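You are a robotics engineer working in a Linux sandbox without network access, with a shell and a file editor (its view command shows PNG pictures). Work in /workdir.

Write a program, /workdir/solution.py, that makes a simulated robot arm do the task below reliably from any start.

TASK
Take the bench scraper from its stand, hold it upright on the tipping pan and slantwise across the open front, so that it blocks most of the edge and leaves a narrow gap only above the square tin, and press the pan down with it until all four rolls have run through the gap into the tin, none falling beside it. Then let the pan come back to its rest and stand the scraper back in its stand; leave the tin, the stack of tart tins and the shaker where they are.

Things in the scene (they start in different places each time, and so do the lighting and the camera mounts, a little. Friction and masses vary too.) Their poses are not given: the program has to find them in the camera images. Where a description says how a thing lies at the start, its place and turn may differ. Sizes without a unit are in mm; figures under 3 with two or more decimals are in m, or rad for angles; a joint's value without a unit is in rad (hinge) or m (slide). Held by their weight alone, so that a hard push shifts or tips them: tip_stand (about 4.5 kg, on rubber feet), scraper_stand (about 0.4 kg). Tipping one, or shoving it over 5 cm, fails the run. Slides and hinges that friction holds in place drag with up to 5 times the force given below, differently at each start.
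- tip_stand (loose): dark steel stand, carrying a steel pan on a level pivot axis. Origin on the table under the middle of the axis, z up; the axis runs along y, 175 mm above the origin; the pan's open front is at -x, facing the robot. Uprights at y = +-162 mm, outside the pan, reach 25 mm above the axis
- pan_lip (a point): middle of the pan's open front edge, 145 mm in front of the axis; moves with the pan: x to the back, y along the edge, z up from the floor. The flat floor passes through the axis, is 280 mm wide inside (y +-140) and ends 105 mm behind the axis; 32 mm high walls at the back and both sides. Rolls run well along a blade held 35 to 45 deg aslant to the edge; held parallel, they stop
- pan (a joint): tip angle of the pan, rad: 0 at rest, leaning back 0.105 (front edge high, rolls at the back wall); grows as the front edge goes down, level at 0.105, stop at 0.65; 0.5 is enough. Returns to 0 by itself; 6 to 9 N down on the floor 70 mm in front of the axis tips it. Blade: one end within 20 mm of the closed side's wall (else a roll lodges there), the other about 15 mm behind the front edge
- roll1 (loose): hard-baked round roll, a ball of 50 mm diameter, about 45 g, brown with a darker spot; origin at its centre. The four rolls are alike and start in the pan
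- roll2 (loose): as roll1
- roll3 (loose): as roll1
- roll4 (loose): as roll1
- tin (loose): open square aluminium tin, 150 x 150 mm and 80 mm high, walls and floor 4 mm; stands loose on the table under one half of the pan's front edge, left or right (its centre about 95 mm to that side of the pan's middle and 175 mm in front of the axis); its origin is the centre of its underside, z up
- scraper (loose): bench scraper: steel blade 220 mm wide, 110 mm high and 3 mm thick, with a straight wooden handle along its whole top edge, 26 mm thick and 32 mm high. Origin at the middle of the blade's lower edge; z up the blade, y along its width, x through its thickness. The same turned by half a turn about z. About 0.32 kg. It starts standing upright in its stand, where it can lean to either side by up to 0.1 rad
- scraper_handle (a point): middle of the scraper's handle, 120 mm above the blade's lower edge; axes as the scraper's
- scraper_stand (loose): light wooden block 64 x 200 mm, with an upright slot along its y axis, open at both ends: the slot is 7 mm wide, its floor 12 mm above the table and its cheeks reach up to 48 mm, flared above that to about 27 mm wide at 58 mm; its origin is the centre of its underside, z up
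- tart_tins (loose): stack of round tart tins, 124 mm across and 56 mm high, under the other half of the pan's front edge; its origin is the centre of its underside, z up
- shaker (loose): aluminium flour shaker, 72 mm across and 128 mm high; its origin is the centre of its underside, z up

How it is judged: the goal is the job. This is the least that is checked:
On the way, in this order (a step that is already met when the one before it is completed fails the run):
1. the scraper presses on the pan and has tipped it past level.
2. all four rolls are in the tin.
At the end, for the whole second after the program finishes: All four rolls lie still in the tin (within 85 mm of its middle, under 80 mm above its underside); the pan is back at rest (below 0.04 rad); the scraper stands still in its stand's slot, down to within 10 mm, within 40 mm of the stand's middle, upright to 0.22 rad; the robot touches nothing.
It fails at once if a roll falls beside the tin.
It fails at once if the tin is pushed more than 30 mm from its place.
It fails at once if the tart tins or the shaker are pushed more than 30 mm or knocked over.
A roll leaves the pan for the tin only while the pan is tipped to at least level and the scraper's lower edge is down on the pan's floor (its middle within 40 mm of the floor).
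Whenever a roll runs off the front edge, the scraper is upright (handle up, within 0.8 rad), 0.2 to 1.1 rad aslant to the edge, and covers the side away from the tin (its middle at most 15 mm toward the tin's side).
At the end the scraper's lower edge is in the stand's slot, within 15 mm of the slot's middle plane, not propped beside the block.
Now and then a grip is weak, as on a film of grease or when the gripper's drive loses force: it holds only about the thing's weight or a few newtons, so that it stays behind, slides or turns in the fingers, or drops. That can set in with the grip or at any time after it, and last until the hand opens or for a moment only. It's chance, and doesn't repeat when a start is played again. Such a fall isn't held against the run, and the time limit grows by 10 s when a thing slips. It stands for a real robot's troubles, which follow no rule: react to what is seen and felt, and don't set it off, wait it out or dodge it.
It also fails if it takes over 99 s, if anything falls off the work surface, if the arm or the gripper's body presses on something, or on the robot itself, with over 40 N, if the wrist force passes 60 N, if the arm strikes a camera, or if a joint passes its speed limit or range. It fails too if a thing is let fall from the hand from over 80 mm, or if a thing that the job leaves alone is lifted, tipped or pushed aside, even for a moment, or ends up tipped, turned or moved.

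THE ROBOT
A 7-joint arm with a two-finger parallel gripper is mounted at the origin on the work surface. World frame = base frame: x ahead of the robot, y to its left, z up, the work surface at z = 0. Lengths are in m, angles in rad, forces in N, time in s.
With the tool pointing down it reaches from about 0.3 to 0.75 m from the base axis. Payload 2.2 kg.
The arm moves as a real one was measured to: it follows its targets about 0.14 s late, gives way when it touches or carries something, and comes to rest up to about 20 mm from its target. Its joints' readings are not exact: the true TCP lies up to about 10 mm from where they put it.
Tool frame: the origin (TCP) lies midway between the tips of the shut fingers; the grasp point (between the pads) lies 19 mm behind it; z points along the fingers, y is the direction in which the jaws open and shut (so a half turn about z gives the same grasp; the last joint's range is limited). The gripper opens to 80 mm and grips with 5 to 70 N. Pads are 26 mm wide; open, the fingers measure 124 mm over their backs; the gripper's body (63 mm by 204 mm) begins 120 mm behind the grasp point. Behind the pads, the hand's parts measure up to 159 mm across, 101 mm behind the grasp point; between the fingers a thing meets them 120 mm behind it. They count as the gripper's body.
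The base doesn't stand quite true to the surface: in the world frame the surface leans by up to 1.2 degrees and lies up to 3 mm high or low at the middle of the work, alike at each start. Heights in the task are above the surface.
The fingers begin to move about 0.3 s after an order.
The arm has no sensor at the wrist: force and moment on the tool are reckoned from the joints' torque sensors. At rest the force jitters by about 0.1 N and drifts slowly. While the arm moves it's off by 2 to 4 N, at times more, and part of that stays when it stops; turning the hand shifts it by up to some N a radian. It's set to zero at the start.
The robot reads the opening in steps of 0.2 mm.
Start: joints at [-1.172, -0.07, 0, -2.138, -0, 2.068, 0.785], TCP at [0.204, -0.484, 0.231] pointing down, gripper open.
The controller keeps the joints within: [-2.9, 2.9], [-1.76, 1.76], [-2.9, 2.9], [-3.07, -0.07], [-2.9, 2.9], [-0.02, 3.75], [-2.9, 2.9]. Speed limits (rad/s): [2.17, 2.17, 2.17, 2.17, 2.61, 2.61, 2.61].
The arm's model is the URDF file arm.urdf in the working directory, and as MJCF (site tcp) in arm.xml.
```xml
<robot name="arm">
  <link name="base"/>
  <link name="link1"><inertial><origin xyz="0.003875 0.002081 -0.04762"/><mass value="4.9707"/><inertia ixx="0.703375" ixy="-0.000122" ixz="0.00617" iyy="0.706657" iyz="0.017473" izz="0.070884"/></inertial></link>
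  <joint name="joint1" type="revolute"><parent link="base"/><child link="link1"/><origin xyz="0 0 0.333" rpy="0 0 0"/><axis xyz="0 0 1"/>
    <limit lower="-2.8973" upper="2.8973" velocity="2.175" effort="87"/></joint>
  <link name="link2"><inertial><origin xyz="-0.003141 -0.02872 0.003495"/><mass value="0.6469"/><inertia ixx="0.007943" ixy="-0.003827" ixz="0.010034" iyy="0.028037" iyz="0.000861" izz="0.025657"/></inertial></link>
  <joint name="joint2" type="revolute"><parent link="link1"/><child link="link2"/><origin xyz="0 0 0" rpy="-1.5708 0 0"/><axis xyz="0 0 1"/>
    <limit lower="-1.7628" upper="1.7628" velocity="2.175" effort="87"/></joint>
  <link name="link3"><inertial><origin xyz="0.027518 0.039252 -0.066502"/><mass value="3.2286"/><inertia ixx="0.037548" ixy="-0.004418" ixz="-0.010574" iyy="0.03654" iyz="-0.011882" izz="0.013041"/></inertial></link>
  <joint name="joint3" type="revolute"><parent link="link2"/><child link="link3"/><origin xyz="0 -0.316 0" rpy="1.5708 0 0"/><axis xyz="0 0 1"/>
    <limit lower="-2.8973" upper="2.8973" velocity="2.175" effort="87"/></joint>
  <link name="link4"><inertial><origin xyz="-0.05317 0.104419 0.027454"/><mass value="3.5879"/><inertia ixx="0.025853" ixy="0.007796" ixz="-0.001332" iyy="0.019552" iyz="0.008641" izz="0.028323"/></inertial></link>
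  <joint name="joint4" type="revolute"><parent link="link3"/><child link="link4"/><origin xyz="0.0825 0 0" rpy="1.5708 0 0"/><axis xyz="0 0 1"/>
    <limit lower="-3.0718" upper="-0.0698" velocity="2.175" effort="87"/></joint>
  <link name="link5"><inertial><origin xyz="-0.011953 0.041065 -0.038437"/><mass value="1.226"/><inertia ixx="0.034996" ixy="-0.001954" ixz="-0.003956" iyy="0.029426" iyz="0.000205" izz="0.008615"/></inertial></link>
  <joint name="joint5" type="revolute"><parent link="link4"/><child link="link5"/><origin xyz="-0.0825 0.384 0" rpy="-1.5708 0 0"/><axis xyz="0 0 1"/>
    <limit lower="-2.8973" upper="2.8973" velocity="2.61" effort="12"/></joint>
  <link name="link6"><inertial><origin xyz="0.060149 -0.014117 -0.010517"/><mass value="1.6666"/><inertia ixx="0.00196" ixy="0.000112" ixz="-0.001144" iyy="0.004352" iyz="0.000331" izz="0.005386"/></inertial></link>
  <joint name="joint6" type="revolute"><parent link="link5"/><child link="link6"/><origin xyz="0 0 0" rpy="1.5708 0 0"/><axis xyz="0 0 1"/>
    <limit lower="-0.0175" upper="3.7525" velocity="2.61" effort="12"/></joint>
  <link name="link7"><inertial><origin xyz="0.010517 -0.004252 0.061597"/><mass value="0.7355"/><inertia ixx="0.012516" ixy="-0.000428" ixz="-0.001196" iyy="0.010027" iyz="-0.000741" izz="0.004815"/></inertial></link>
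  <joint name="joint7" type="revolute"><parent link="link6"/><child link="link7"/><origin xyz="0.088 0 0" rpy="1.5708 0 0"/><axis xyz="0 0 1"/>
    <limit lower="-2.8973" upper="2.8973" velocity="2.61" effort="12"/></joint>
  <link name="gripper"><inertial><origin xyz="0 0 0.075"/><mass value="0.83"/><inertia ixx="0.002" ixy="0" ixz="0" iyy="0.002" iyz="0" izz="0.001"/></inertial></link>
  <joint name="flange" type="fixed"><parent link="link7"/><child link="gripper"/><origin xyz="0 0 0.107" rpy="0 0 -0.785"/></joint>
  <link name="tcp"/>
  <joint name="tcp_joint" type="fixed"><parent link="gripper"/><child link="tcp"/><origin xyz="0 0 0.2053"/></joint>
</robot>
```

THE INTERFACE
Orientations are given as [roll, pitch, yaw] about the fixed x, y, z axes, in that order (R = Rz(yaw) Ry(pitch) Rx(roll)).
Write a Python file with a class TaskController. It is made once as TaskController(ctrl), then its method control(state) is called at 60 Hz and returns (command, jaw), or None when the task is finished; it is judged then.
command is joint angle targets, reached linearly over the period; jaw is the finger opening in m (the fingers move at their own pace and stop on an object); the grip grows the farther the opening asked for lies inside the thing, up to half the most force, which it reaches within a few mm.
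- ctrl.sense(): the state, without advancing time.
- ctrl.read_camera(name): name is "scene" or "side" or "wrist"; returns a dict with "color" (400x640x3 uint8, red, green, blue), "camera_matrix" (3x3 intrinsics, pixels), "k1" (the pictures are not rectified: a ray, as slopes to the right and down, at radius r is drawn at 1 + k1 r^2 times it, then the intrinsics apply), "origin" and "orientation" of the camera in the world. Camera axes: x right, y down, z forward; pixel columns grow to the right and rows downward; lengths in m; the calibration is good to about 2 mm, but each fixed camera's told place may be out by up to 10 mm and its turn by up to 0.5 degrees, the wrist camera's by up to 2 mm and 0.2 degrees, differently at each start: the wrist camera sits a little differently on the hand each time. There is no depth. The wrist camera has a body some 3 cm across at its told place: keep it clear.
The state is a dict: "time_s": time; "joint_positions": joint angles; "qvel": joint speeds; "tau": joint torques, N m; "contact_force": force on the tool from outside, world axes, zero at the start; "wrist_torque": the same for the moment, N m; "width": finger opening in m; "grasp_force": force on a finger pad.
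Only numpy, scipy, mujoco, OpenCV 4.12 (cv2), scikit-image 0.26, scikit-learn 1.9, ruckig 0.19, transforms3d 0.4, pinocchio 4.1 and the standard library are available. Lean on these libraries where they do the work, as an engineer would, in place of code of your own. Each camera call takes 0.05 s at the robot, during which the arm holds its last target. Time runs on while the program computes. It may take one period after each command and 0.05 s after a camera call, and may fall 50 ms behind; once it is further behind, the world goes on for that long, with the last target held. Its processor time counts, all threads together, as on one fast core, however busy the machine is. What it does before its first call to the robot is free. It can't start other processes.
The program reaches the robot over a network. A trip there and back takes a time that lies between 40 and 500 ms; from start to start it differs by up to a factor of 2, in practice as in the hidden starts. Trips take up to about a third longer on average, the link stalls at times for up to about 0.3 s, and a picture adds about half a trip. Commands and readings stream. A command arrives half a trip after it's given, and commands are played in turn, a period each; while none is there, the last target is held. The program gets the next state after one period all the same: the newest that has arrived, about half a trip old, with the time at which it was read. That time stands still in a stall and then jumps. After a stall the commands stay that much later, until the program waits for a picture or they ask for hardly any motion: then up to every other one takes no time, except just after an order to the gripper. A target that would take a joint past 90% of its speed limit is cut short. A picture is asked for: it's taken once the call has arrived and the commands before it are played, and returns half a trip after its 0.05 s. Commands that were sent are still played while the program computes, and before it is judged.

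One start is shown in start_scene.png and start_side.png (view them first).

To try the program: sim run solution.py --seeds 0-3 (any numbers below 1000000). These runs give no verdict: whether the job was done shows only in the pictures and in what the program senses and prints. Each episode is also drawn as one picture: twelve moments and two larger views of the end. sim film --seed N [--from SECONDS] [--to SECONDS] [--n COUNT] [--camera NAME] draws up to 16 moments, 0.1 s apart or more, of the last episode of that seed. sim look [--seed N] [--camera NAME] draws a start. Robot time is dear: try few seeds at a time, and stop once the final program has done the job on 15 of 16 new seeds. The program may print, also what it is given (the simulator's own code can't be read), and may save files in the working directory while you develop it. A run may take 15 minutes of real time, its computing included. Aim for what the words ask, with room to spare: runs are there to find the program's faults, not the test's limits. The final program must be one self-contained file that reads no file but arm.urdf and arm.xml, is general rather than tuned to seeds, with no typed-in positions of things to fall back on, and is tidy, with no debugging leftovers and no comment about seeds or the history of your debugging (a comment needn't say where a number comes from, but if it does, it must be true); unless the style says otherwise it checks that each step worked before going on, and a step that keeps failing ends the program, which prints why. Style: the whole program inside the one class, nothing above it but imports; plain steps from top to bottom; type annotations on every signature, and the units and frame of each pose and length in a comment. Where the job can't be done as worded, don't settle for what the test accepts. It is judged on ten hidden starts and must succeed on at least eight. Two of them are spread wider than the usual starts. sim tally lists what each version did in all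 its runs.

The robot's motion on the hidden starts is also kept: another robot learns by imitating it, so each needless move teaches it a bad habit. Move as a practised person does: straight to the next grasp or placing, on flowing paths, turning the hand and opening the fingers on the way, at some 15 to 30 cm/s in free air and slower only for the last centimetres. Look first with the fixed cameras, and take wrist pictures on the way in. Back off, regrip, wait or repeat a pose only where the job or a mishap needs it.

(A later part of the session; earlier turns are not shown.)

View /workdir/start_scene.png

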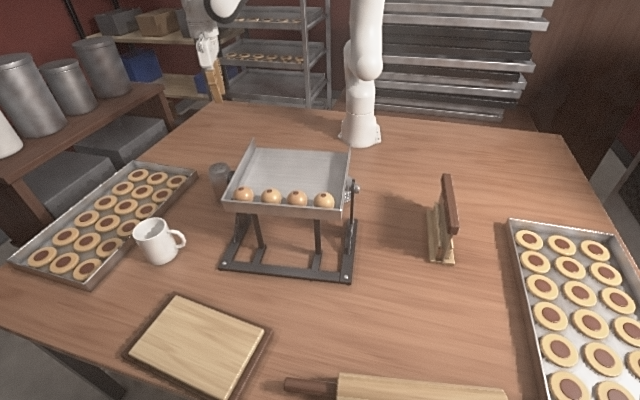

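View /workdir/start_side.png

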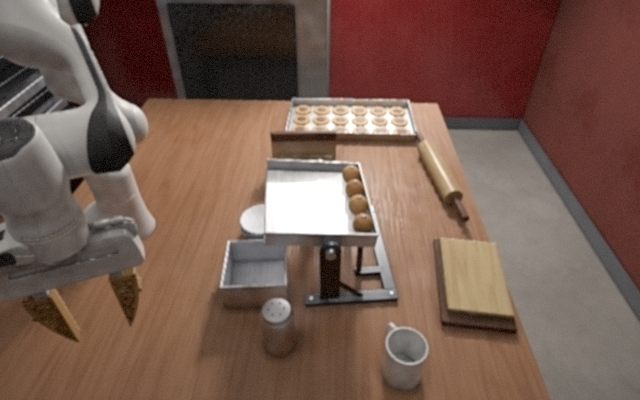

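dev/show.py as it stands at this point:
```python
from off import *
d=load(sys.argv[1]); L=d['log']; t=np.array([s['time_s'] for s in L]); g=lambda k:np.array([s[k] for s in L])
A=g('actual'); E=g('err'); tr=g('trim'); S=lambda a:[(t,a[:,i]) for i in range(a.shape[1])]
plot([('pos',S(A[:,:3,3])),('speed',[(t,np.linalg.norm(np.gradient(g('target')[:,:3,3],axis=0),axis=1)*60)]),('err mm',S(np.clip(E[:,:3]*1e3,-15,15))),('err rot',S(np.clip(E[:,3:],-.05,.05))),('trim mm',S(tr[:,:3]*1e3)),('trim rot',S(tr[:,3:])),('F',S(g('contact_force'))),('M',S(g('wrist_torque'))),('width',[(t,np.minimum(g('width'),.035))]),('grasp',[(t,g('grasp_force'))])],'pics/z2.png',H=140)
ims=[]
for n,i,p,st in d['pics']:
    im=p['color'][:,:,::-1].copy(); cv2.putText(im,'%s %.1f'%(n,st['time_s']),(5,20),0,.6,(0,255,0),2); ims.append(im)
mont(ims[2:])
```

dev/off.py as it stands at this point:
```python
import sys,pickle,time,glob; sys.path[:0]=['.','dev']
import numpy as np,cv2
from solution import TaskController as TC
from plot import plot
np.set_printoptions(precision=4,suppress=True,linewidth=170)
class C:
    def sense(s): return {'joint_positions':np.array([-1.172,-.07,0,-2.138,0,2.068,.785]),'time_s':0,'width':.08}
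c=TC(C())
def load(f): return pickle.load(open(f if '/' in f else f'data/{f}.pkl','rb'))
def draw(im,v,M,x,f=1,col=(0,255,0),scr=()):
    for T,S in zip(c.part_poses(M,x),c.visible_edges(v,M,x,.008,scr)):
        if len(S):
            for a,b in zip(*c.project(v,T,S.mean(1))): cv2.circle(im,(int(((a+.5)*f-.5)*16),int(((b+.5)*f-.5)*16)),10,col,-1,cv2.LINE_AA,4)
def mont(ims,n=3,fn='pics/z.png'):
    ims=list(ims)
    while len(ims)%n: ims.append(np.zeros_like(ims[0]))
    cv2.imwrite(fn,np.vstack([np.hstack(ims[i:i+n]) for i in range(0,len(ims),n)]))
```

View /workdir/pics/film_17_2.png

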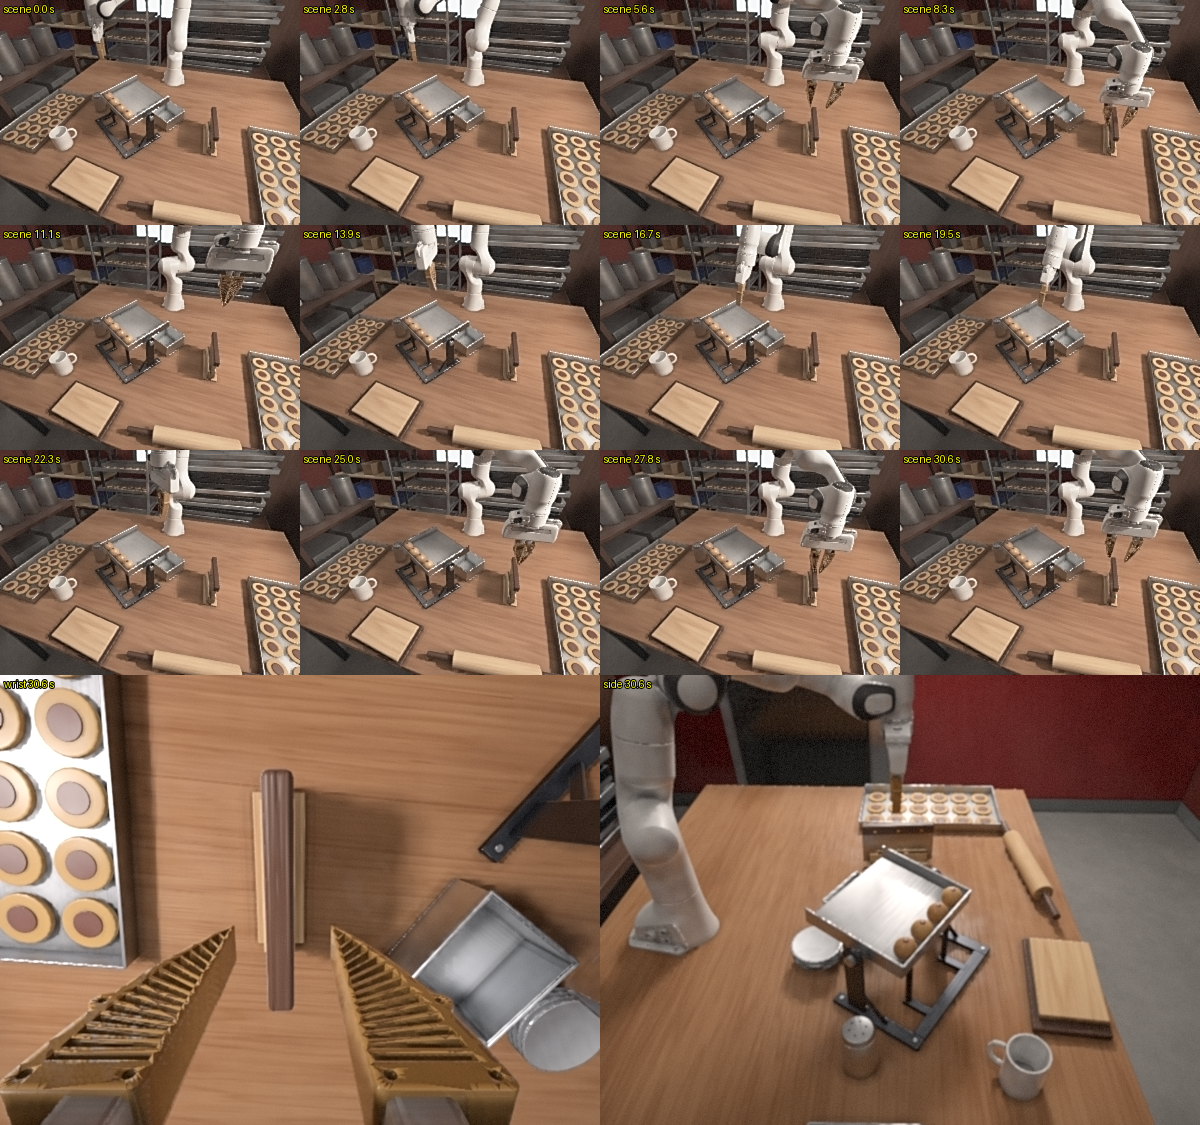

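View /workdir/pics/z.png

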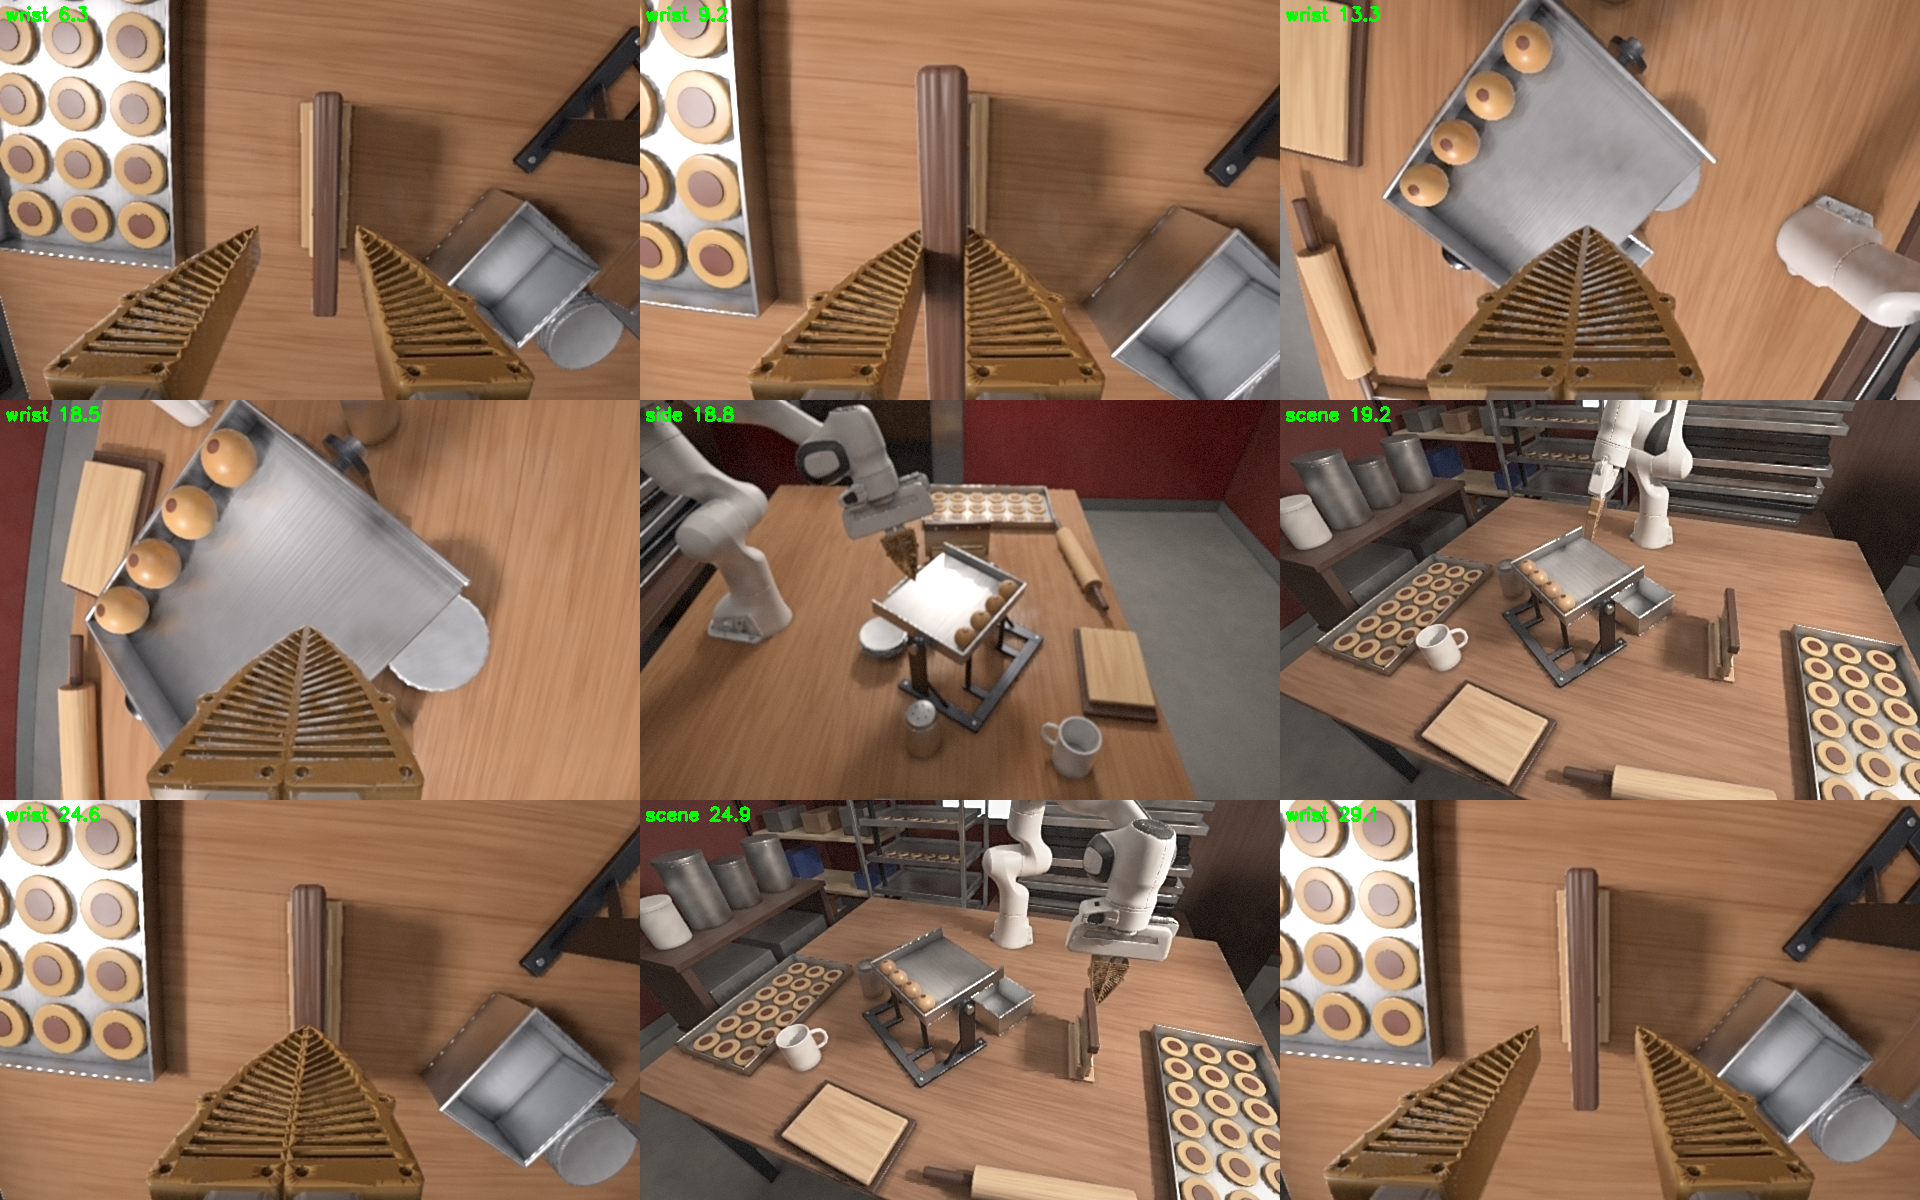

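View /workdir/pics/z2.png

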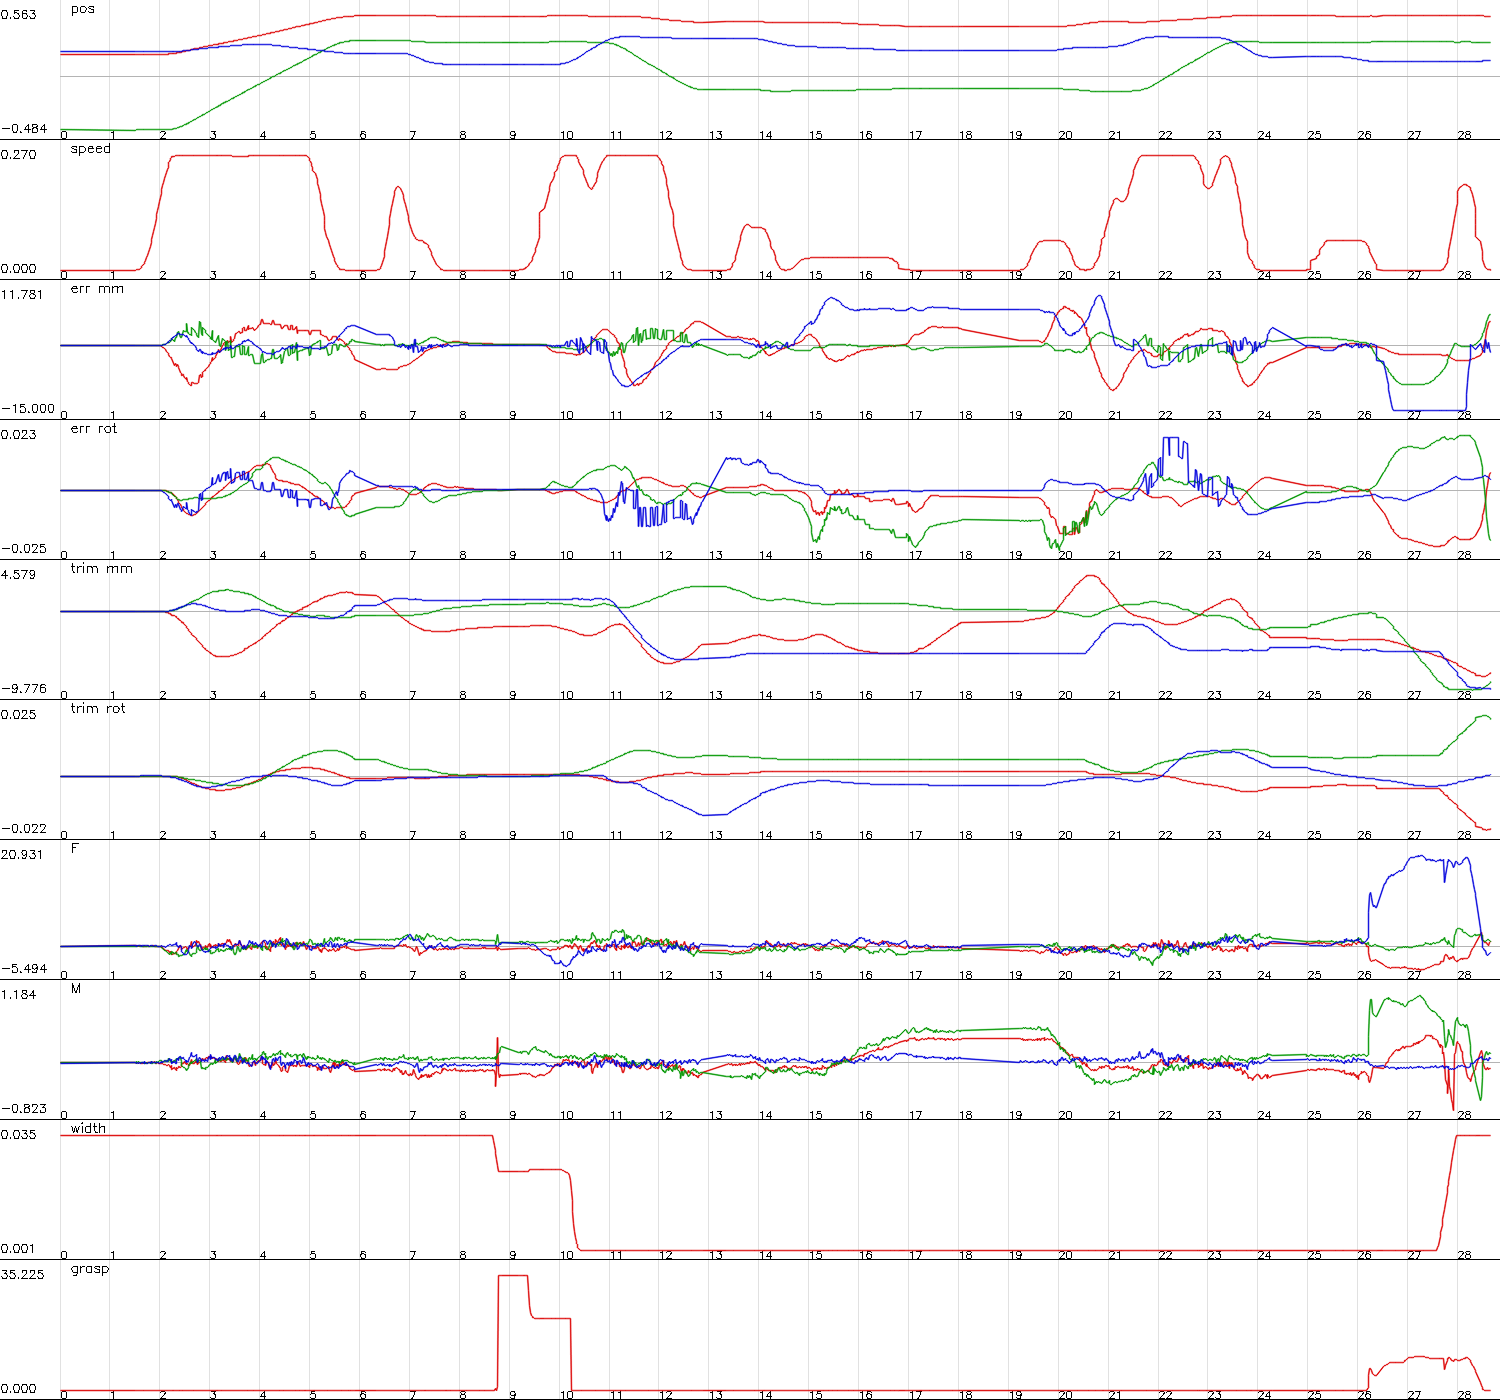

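```bash
cd /workdir; python dev/show.py r_17150345
```

View /workdir/pics/z.png

View /workdir/pics/z2.png

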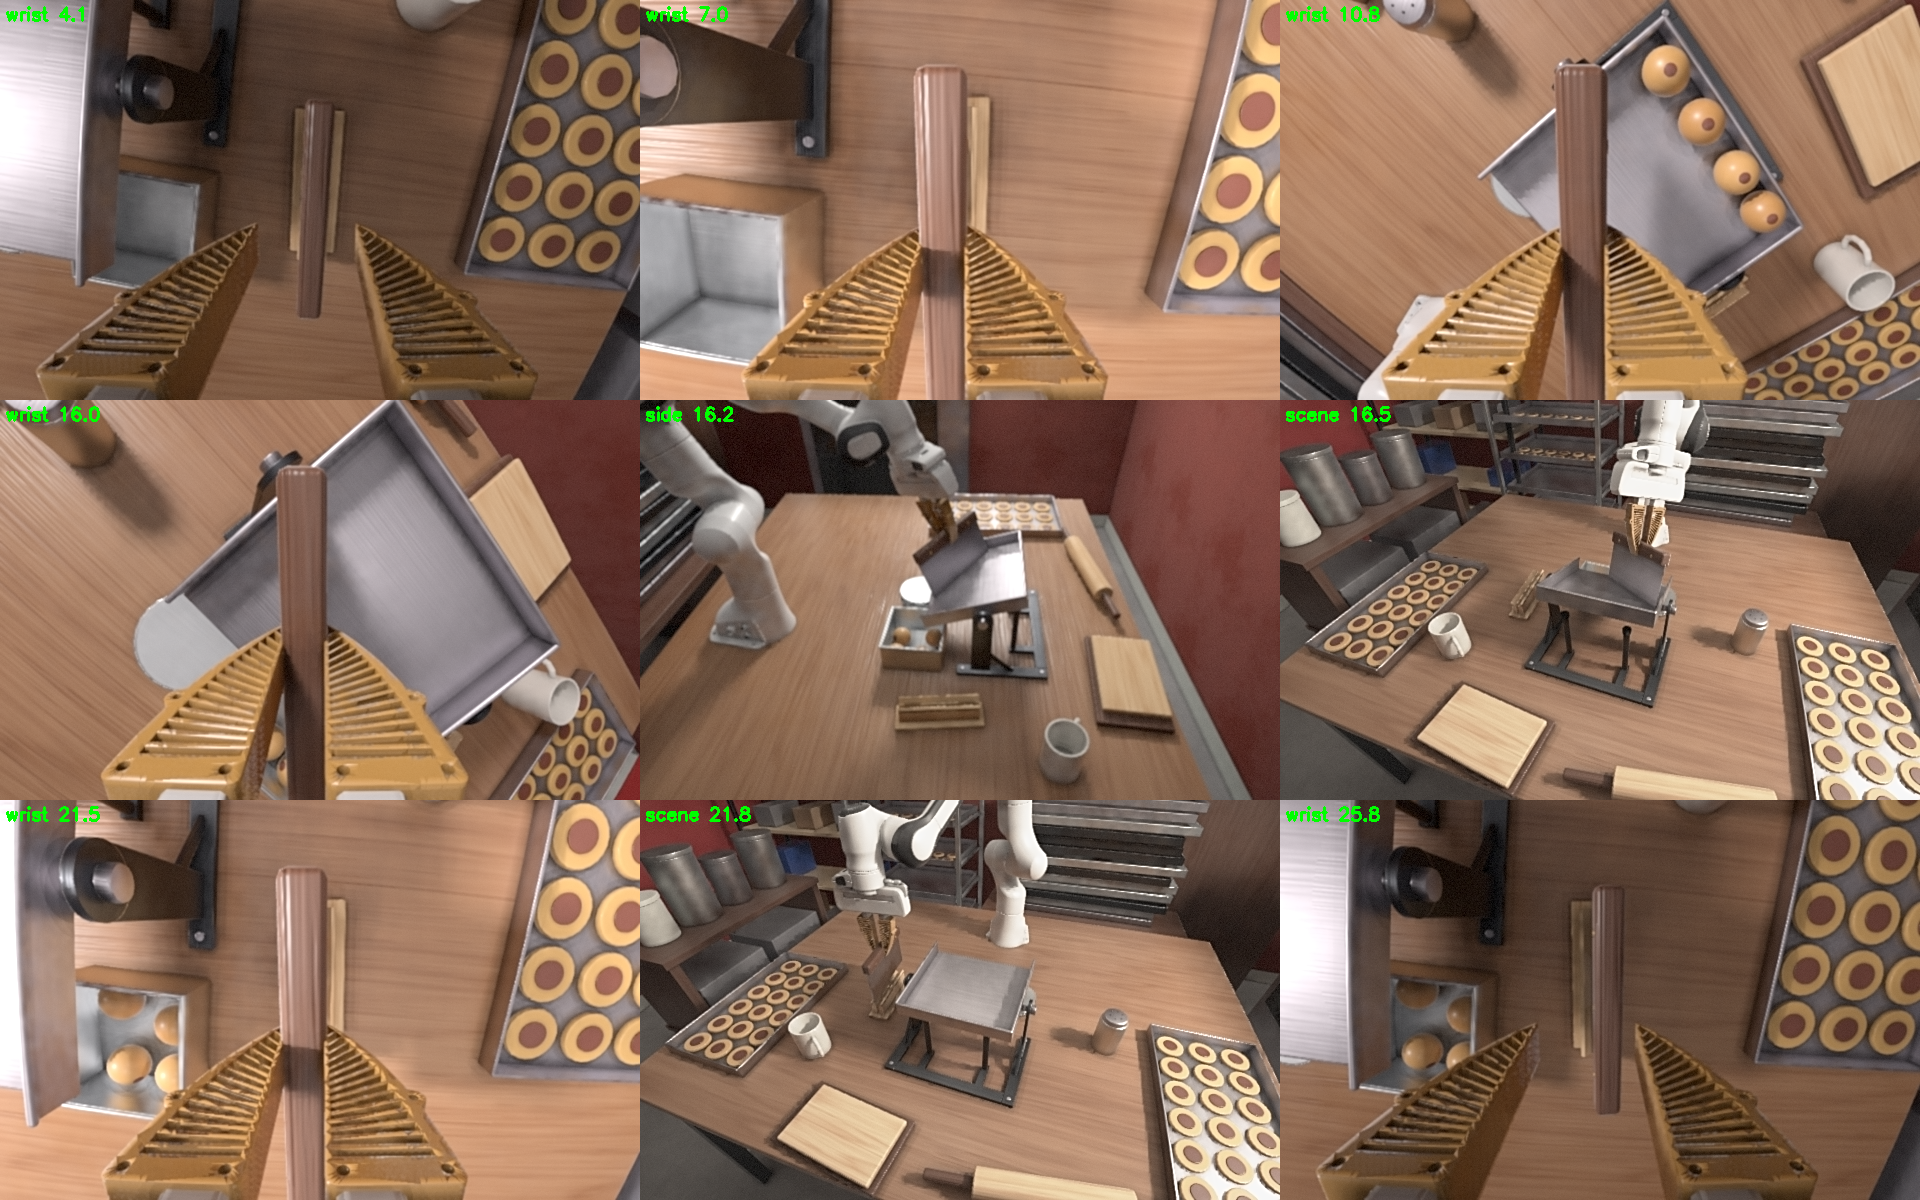

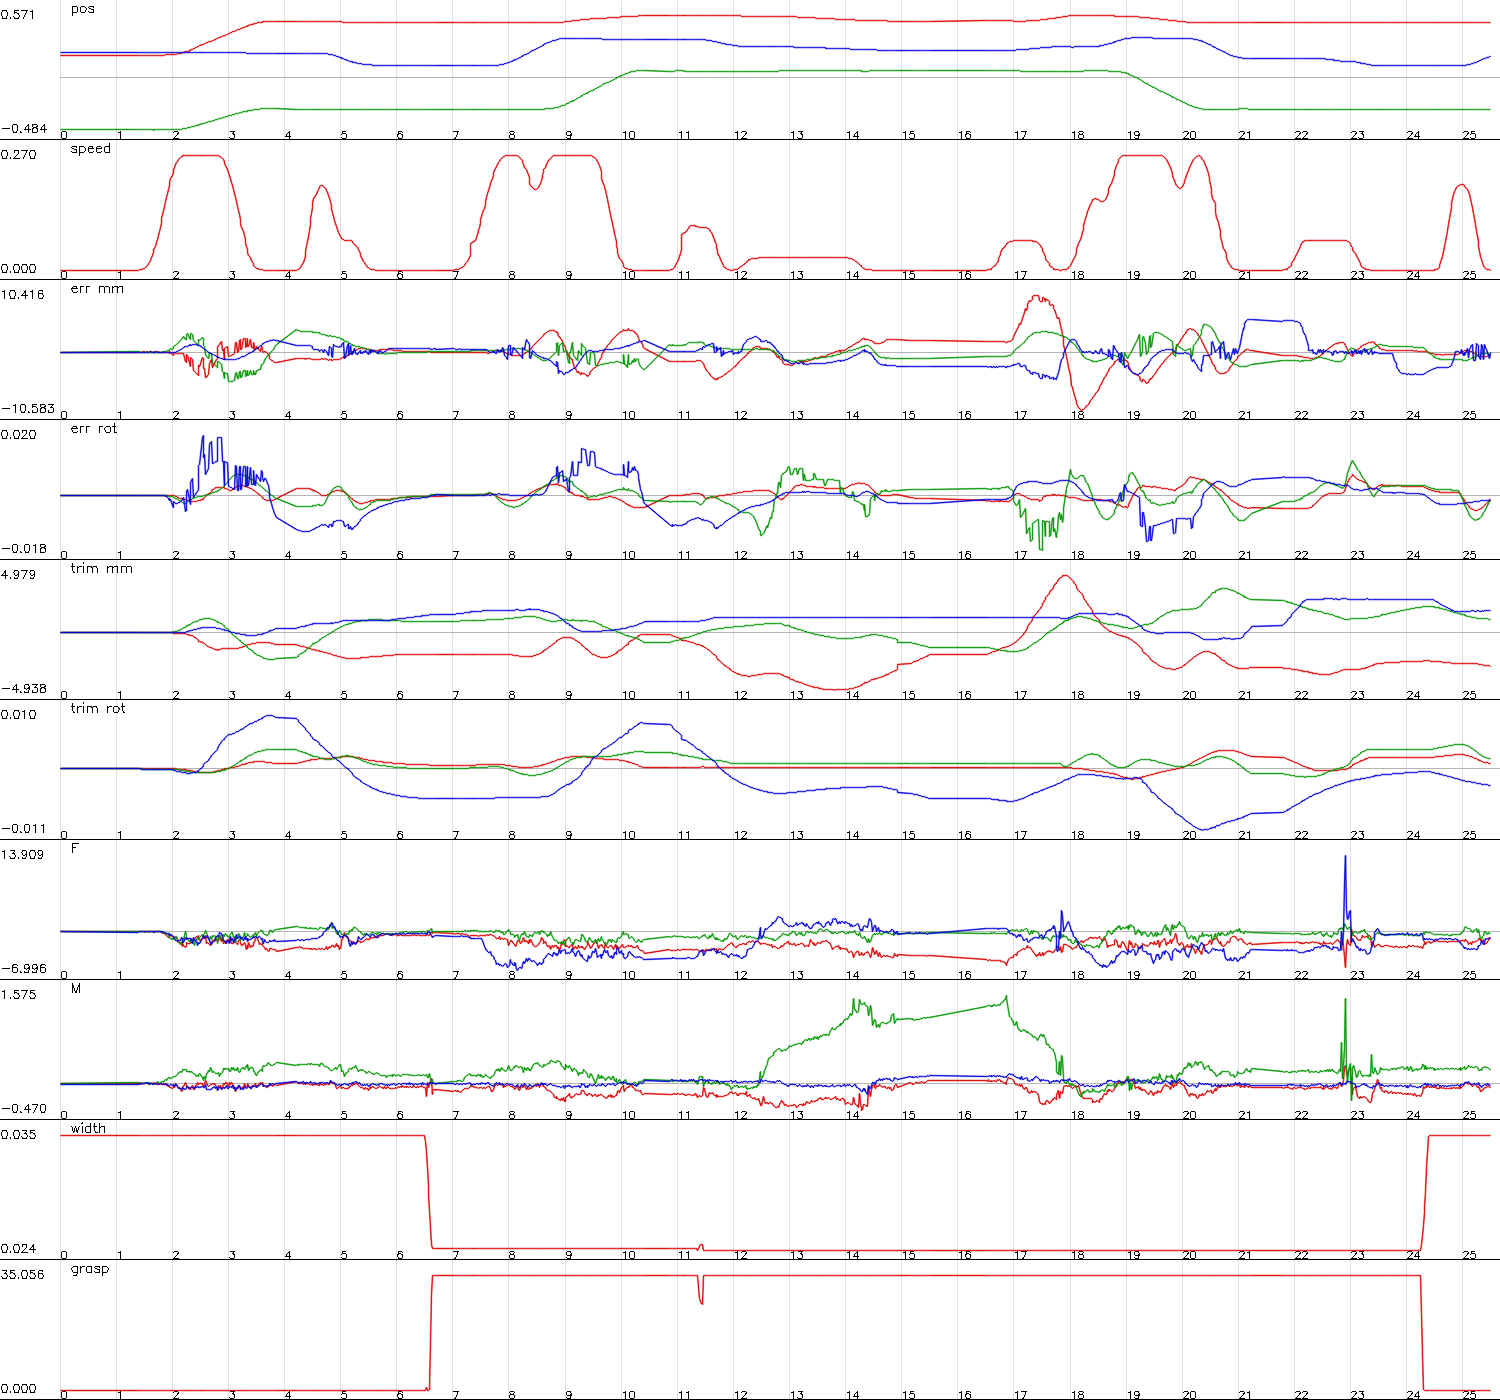

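```bash
cd /workdir; sim film --seed 3 --from 13.4 --to 15.6 --n 16 --camera side; cat > dev/t5.py <<'E'
from off import *
d=load('r_17150345'); P=d['pics']; L=d['log']; ims=[]
for s in L:
    if 22.6<s['time_s']<23.4 or 6.3<s['time_s']<6.35: print(round(s['time_s'],2),s['actual'][:3,3],s['contact_force'].round(1)) if int(s['time_s']*60)%3==0 else 0
for k in [3,4,5,8]:
    n,i,p,st=P[k]; v=c.prepare(p); H=c.hand_pose(st['joint_positions'])
    vh=dict(v,pose=np.linalg.inv(H)@v['pose']); vh['origin']=vh['pose'][:3,3]
    for r in range(2):
        x,m=c.fit(vh,c.SCRAPER,np.array([0,0,-.098,0,0,0,0]),[.002,.008,.008,.05,0,.005,0],blur=4,rounds=14,count=300); print(k,x,m)
    im=cv2.resize(p['color'][:,:,::-1],None,fx=2,fy=2); draw(im,vh,c.SCRAPER,x,2)
    F=c.Model([c.box(12,30,-13,13,0,50),c.box(-30,-12,-13,13,0,50),c.box(12,52,-13,13,50,125),c.box(-52,-12,-13,13,50,125)],[],0); draw(im,vh,F,np.zeros(7),2,(255,0,0))
    ims.append(im[:,200:1000])
mont(ims,2)
E
python dev/t5.py
```

View /workdir/pics/z.png

```text
picture: /workdir/pics/part_0_3.png
22.65 [ 0.5003 -0.2921  0.1618] [-2.1 -1.1 -3.2]
22.7 [ 0.5    -0.292   0.1582] [-2.3 -0.2 -2.9]
22.76 [ 0.4998 -0.2919  0.1539] [-1.4 -0.5 -3. ]
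22.81 [ 0.4997 -0.2919  0.1501] [-2.1  0.6 -3.4]
22.86 [ 0.4996 -0.292   0.1465] [-1.6  0.3 -2.3]
22.91 [ 0.5002 -0.2928  0.1442] [-6.5  1.1 13.9]
22.96 [ 0.5013 -0.2939  0.1445] [-2.2  0.7  2.5]
23.0 [ 0.5019 -0.2942  0.1443] [-2.4  0.5  3.1]
23.06 [ 0.5019 -0.2942  0.1421] [-0.7 -0.1 -1.6]
23.1 [ 0.5012 -0.2937  0.1388] [-1.1 -0.2 -2.8]
23.16 [ 0.5007 -0.2935  0.1329] [-1.5 -0.1 -3.4]
23.2 [ 0.5003 -0.2936  0.1284] [-1.2  0.2 -3.3]
23.26 [ 0.4999 -0.2939  0.1221] [-0.9 -0.2 -3.4]
23.26 [ 0.4999 -0.2939  0.1221] [-0.9 -0.2 -3.4]
23.36 [ 0.4996 -0.2942  0.1129] [-0.9 -1.3 -3.7]
3 [-0.0038 -0.0127 -0.1137 -0.0654  0.      0.0003  0.    ] 0.7710417379740794
3 [-0.004  -0.0092 -0.1158 -0.0368  0.     -0.0023  0.    ] 0.7729584837271496
4 [-0.0017 -0.0055 -0.1107 -0.0408  0.     -0.0062  0.    ] 0.7769702662050335
4 [-0.0015  0.0001 -0.1104  0.0145  0.     -0.0057  0.    ] 0.7903634663500817
5 [-0.0014 -0.0089 -0.1136 -0.0233  0.     -0.0041  0.    ] 0.8287462695751315
5 [-0.0013 -0.0088 -0.1136 -0.0226  0.     -0.0042  0.    ] 0.8289475733937782
8 [-0.0039 -0.0074 -0.1191 -0.0254  0.     -0.002   0.    ] 0.718644464840679
8 [-0.0039 -0.0076 -0.1197 -0.0264  0.     -0.0018  0.    ] 0.7195912583069233
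```

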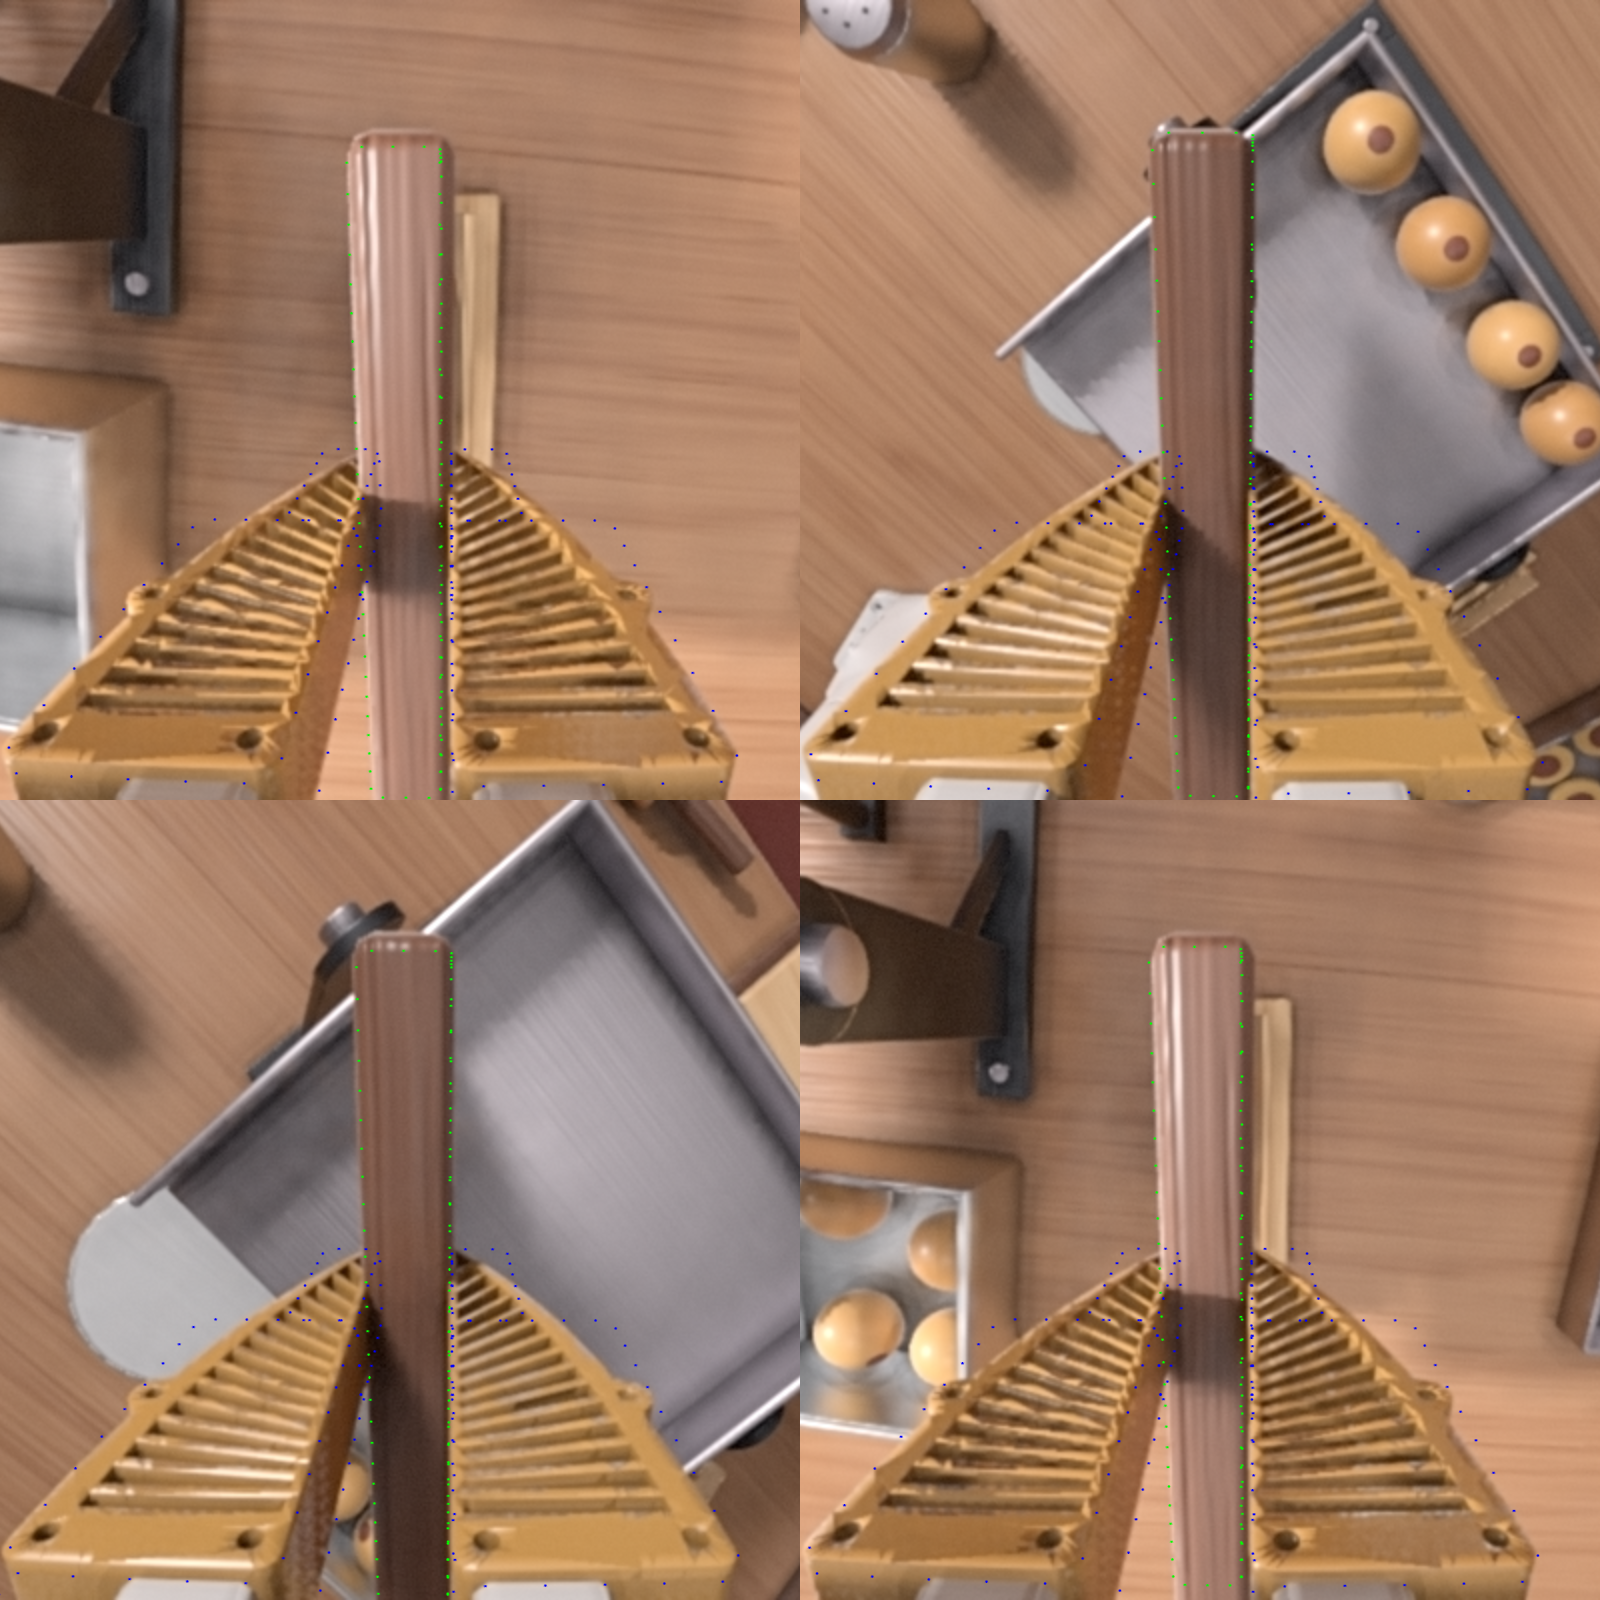

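View /workdir/pics/part_0_3.png

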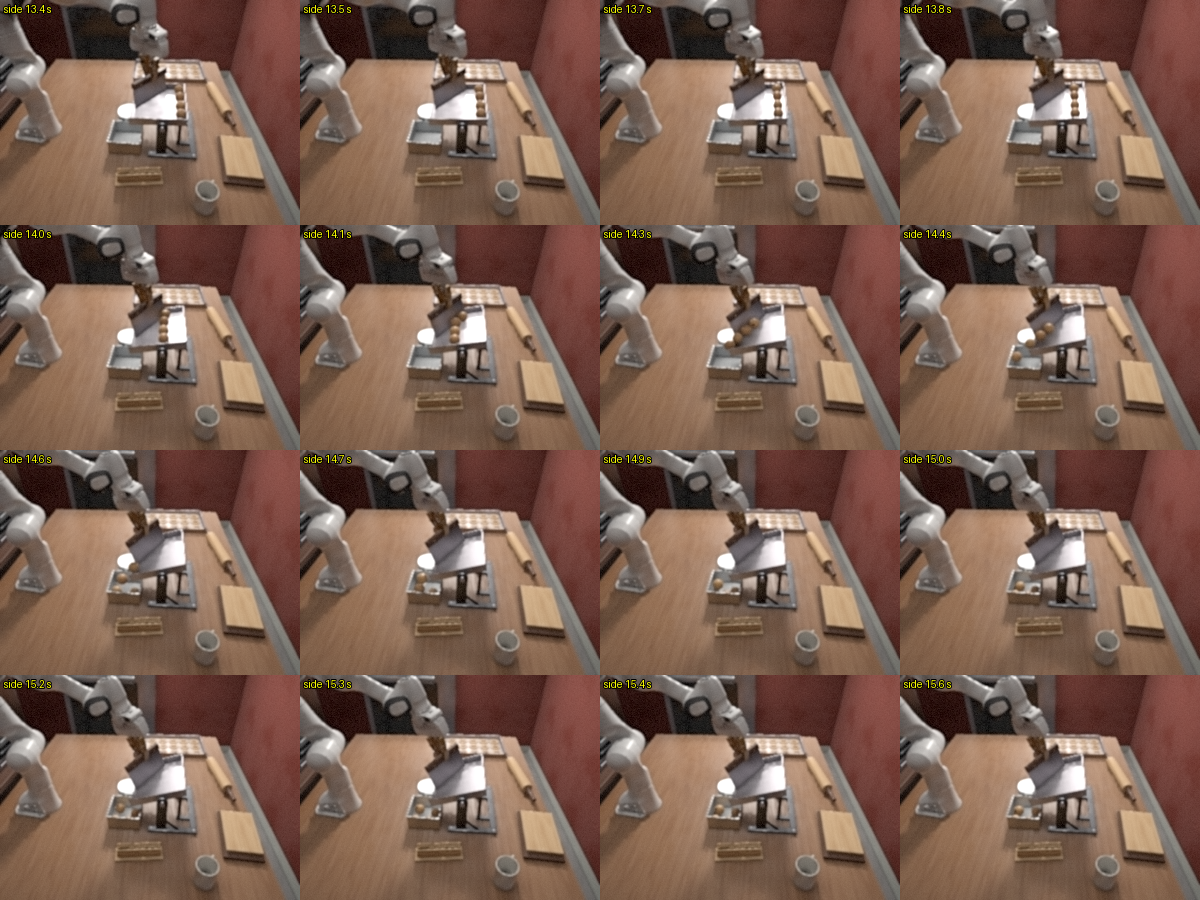

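```bash
cd /workdir; cat > dev/rolls.py <<'E'
import mujoco,numpy as np,sys
from multiprocessing import Pool
def run(a):
    rate,slant,top,seed=a; r=np.random.default_rng(seed); sl=np.radians(slant+r.normal(0,1))
    bx=-.13+.11*np.sin(sl)+r.normal(0,.004); by=-(.13-.11*np.cos(sl))+r.uniform(-.007,.007)
    ys=np.sort(r.uniform(0,.078,4))+np.arange(4)*.0505-.115; mu=r.uniform(.3,.9); roll=r.uniform(.0003,.0015); dr=r.uniform(.25,1)
    balls=''.join(f'<body pos="{.08*np.cos(.105)+.025*np.sin(.105)} {y} {.175-.08*np.sin(.105)+.025}"><freejoint/><geom size=".025" mass=".045" condim="6"/></body>' for y in ys)
    x=f'''<mujoco><compiler angle="radian"/><option timestep=".002" cone="elliptic"/><default><geom friction="{mu} .003 {roll}" solref=".01 {dr}"/></default><worldbody><geom type="plane" size="1 1 1"/>
    <body pos="0 0 .175"><joint name="h" axis="0 1 0" armature="100"/><geom type="box" pos="-.02 0 -.002" size=".125 .14 .002"/><geom type="box" pos="-.02 .142 .016" size=".125 .002 .016"/><geom type="box" pos="-.02 -.142 .016" size=".125 .002 .016"/><geom type="box" pos=".107 0 .016" size=".002 .14 .016"/><geom type="box" pos="{bx} {by} .058" euler="0 0 {sl}" size=".0015 .11 .055"/></body>
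    <body pos="{-.175+r.uniform(-.01,.01)} {.095+r.uniform(-.008,.008)} 0" euler="0 0 {r.uniform(-.1,.1)}"><geom type="box" pos="0 0 .002" size=".075 .075 .002"/><geom type="box" pos=".073 0 .04" size=".002 .075 .04"/><geom type="box" pos="-.073 0 .04" size=".002 .075 .04"/><geom type="box" pos="0 .073 .04" size=".075 .002 .04"/><geom type="box" pos="0 -.073 .04" size=".075 .002 .04"/></body>{balls}</worldbody></mujoco>'''
    m=mujoco.MjModel.from_xml_string(x); d=mujoco.MjData(m); T=top/rate; last=0
    while d.time<T+2.5:
        d.qpos[0]=.105-min(top,rate*d.time); d.qvel[0]=-rate*(d.time<T); mujoco.mj_step(m,d,2)
        P=d.qpos[1:].reshape(4,7)[:,:3]
        if (P[:,2]>.115).any(): last=d.time
    out=((abs(P[:,0]+.175)>.085)|(abs(P[:,1]-.095)>.085))&(P[:,2]<.06)
    return out.any(),(P[:,2]>.115).any(),((P[:,2]>.08)&(P[:,2]<.115)).any(),last-T
if __name__=='__main__':
  with Pool(4) as p:
    for rate in [.1,.16,.24,.4]:
      for slant in [37,41,44]:
        R=np.array(p.map(run,[(rate,slant,.48,s) for s in range(300)]),float); print(rate,slant,'out/jam/high',R[:,:3].sum(0),'last',np.percentile(R[:,3],[50,95]).round(2),flush=True)
E
time python dev/rolls.py
```

```text
0.1 37 out/jam/high [0. 1. 0.] last [-0.04  0.58]
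0.1 41 out/jam/high [2. 0. 0.] last [-0.6   0.18]
0.1 44 out/jam/high [0. 0. 0.] last [-0.9  -0.07]
0.16 37 out/jam/high [0. 2. 0.] last [0.16 0.87]
0.16 41 out/jam/high [1. 0. 0.] last [-0.11  0.52]
0.16 44 out/jam/high [2. 0. 0.] last [-0.24  0.32]
0.24 37 out/jam/high [1. 3. 0.] last [0.33 0.92]
0.24 41 out/jam/high [1. 0. 0.] last [0.19 0.62]
0.24 44 out/jam/high [0. 0. 0.] last [0.12 0.5 ]
0.4 37 out/jam/high [4. 3. 0.] last [0.55 0.85]
0.4 41 out/jam/high [0. 0. 0.] last [0.45 0.68]
0.4 44 out/jam/high [1. 0. 0.] last [0.4 0.6]

real	0m58.288s
user	3m43.506s
sys	0m0.399s
```

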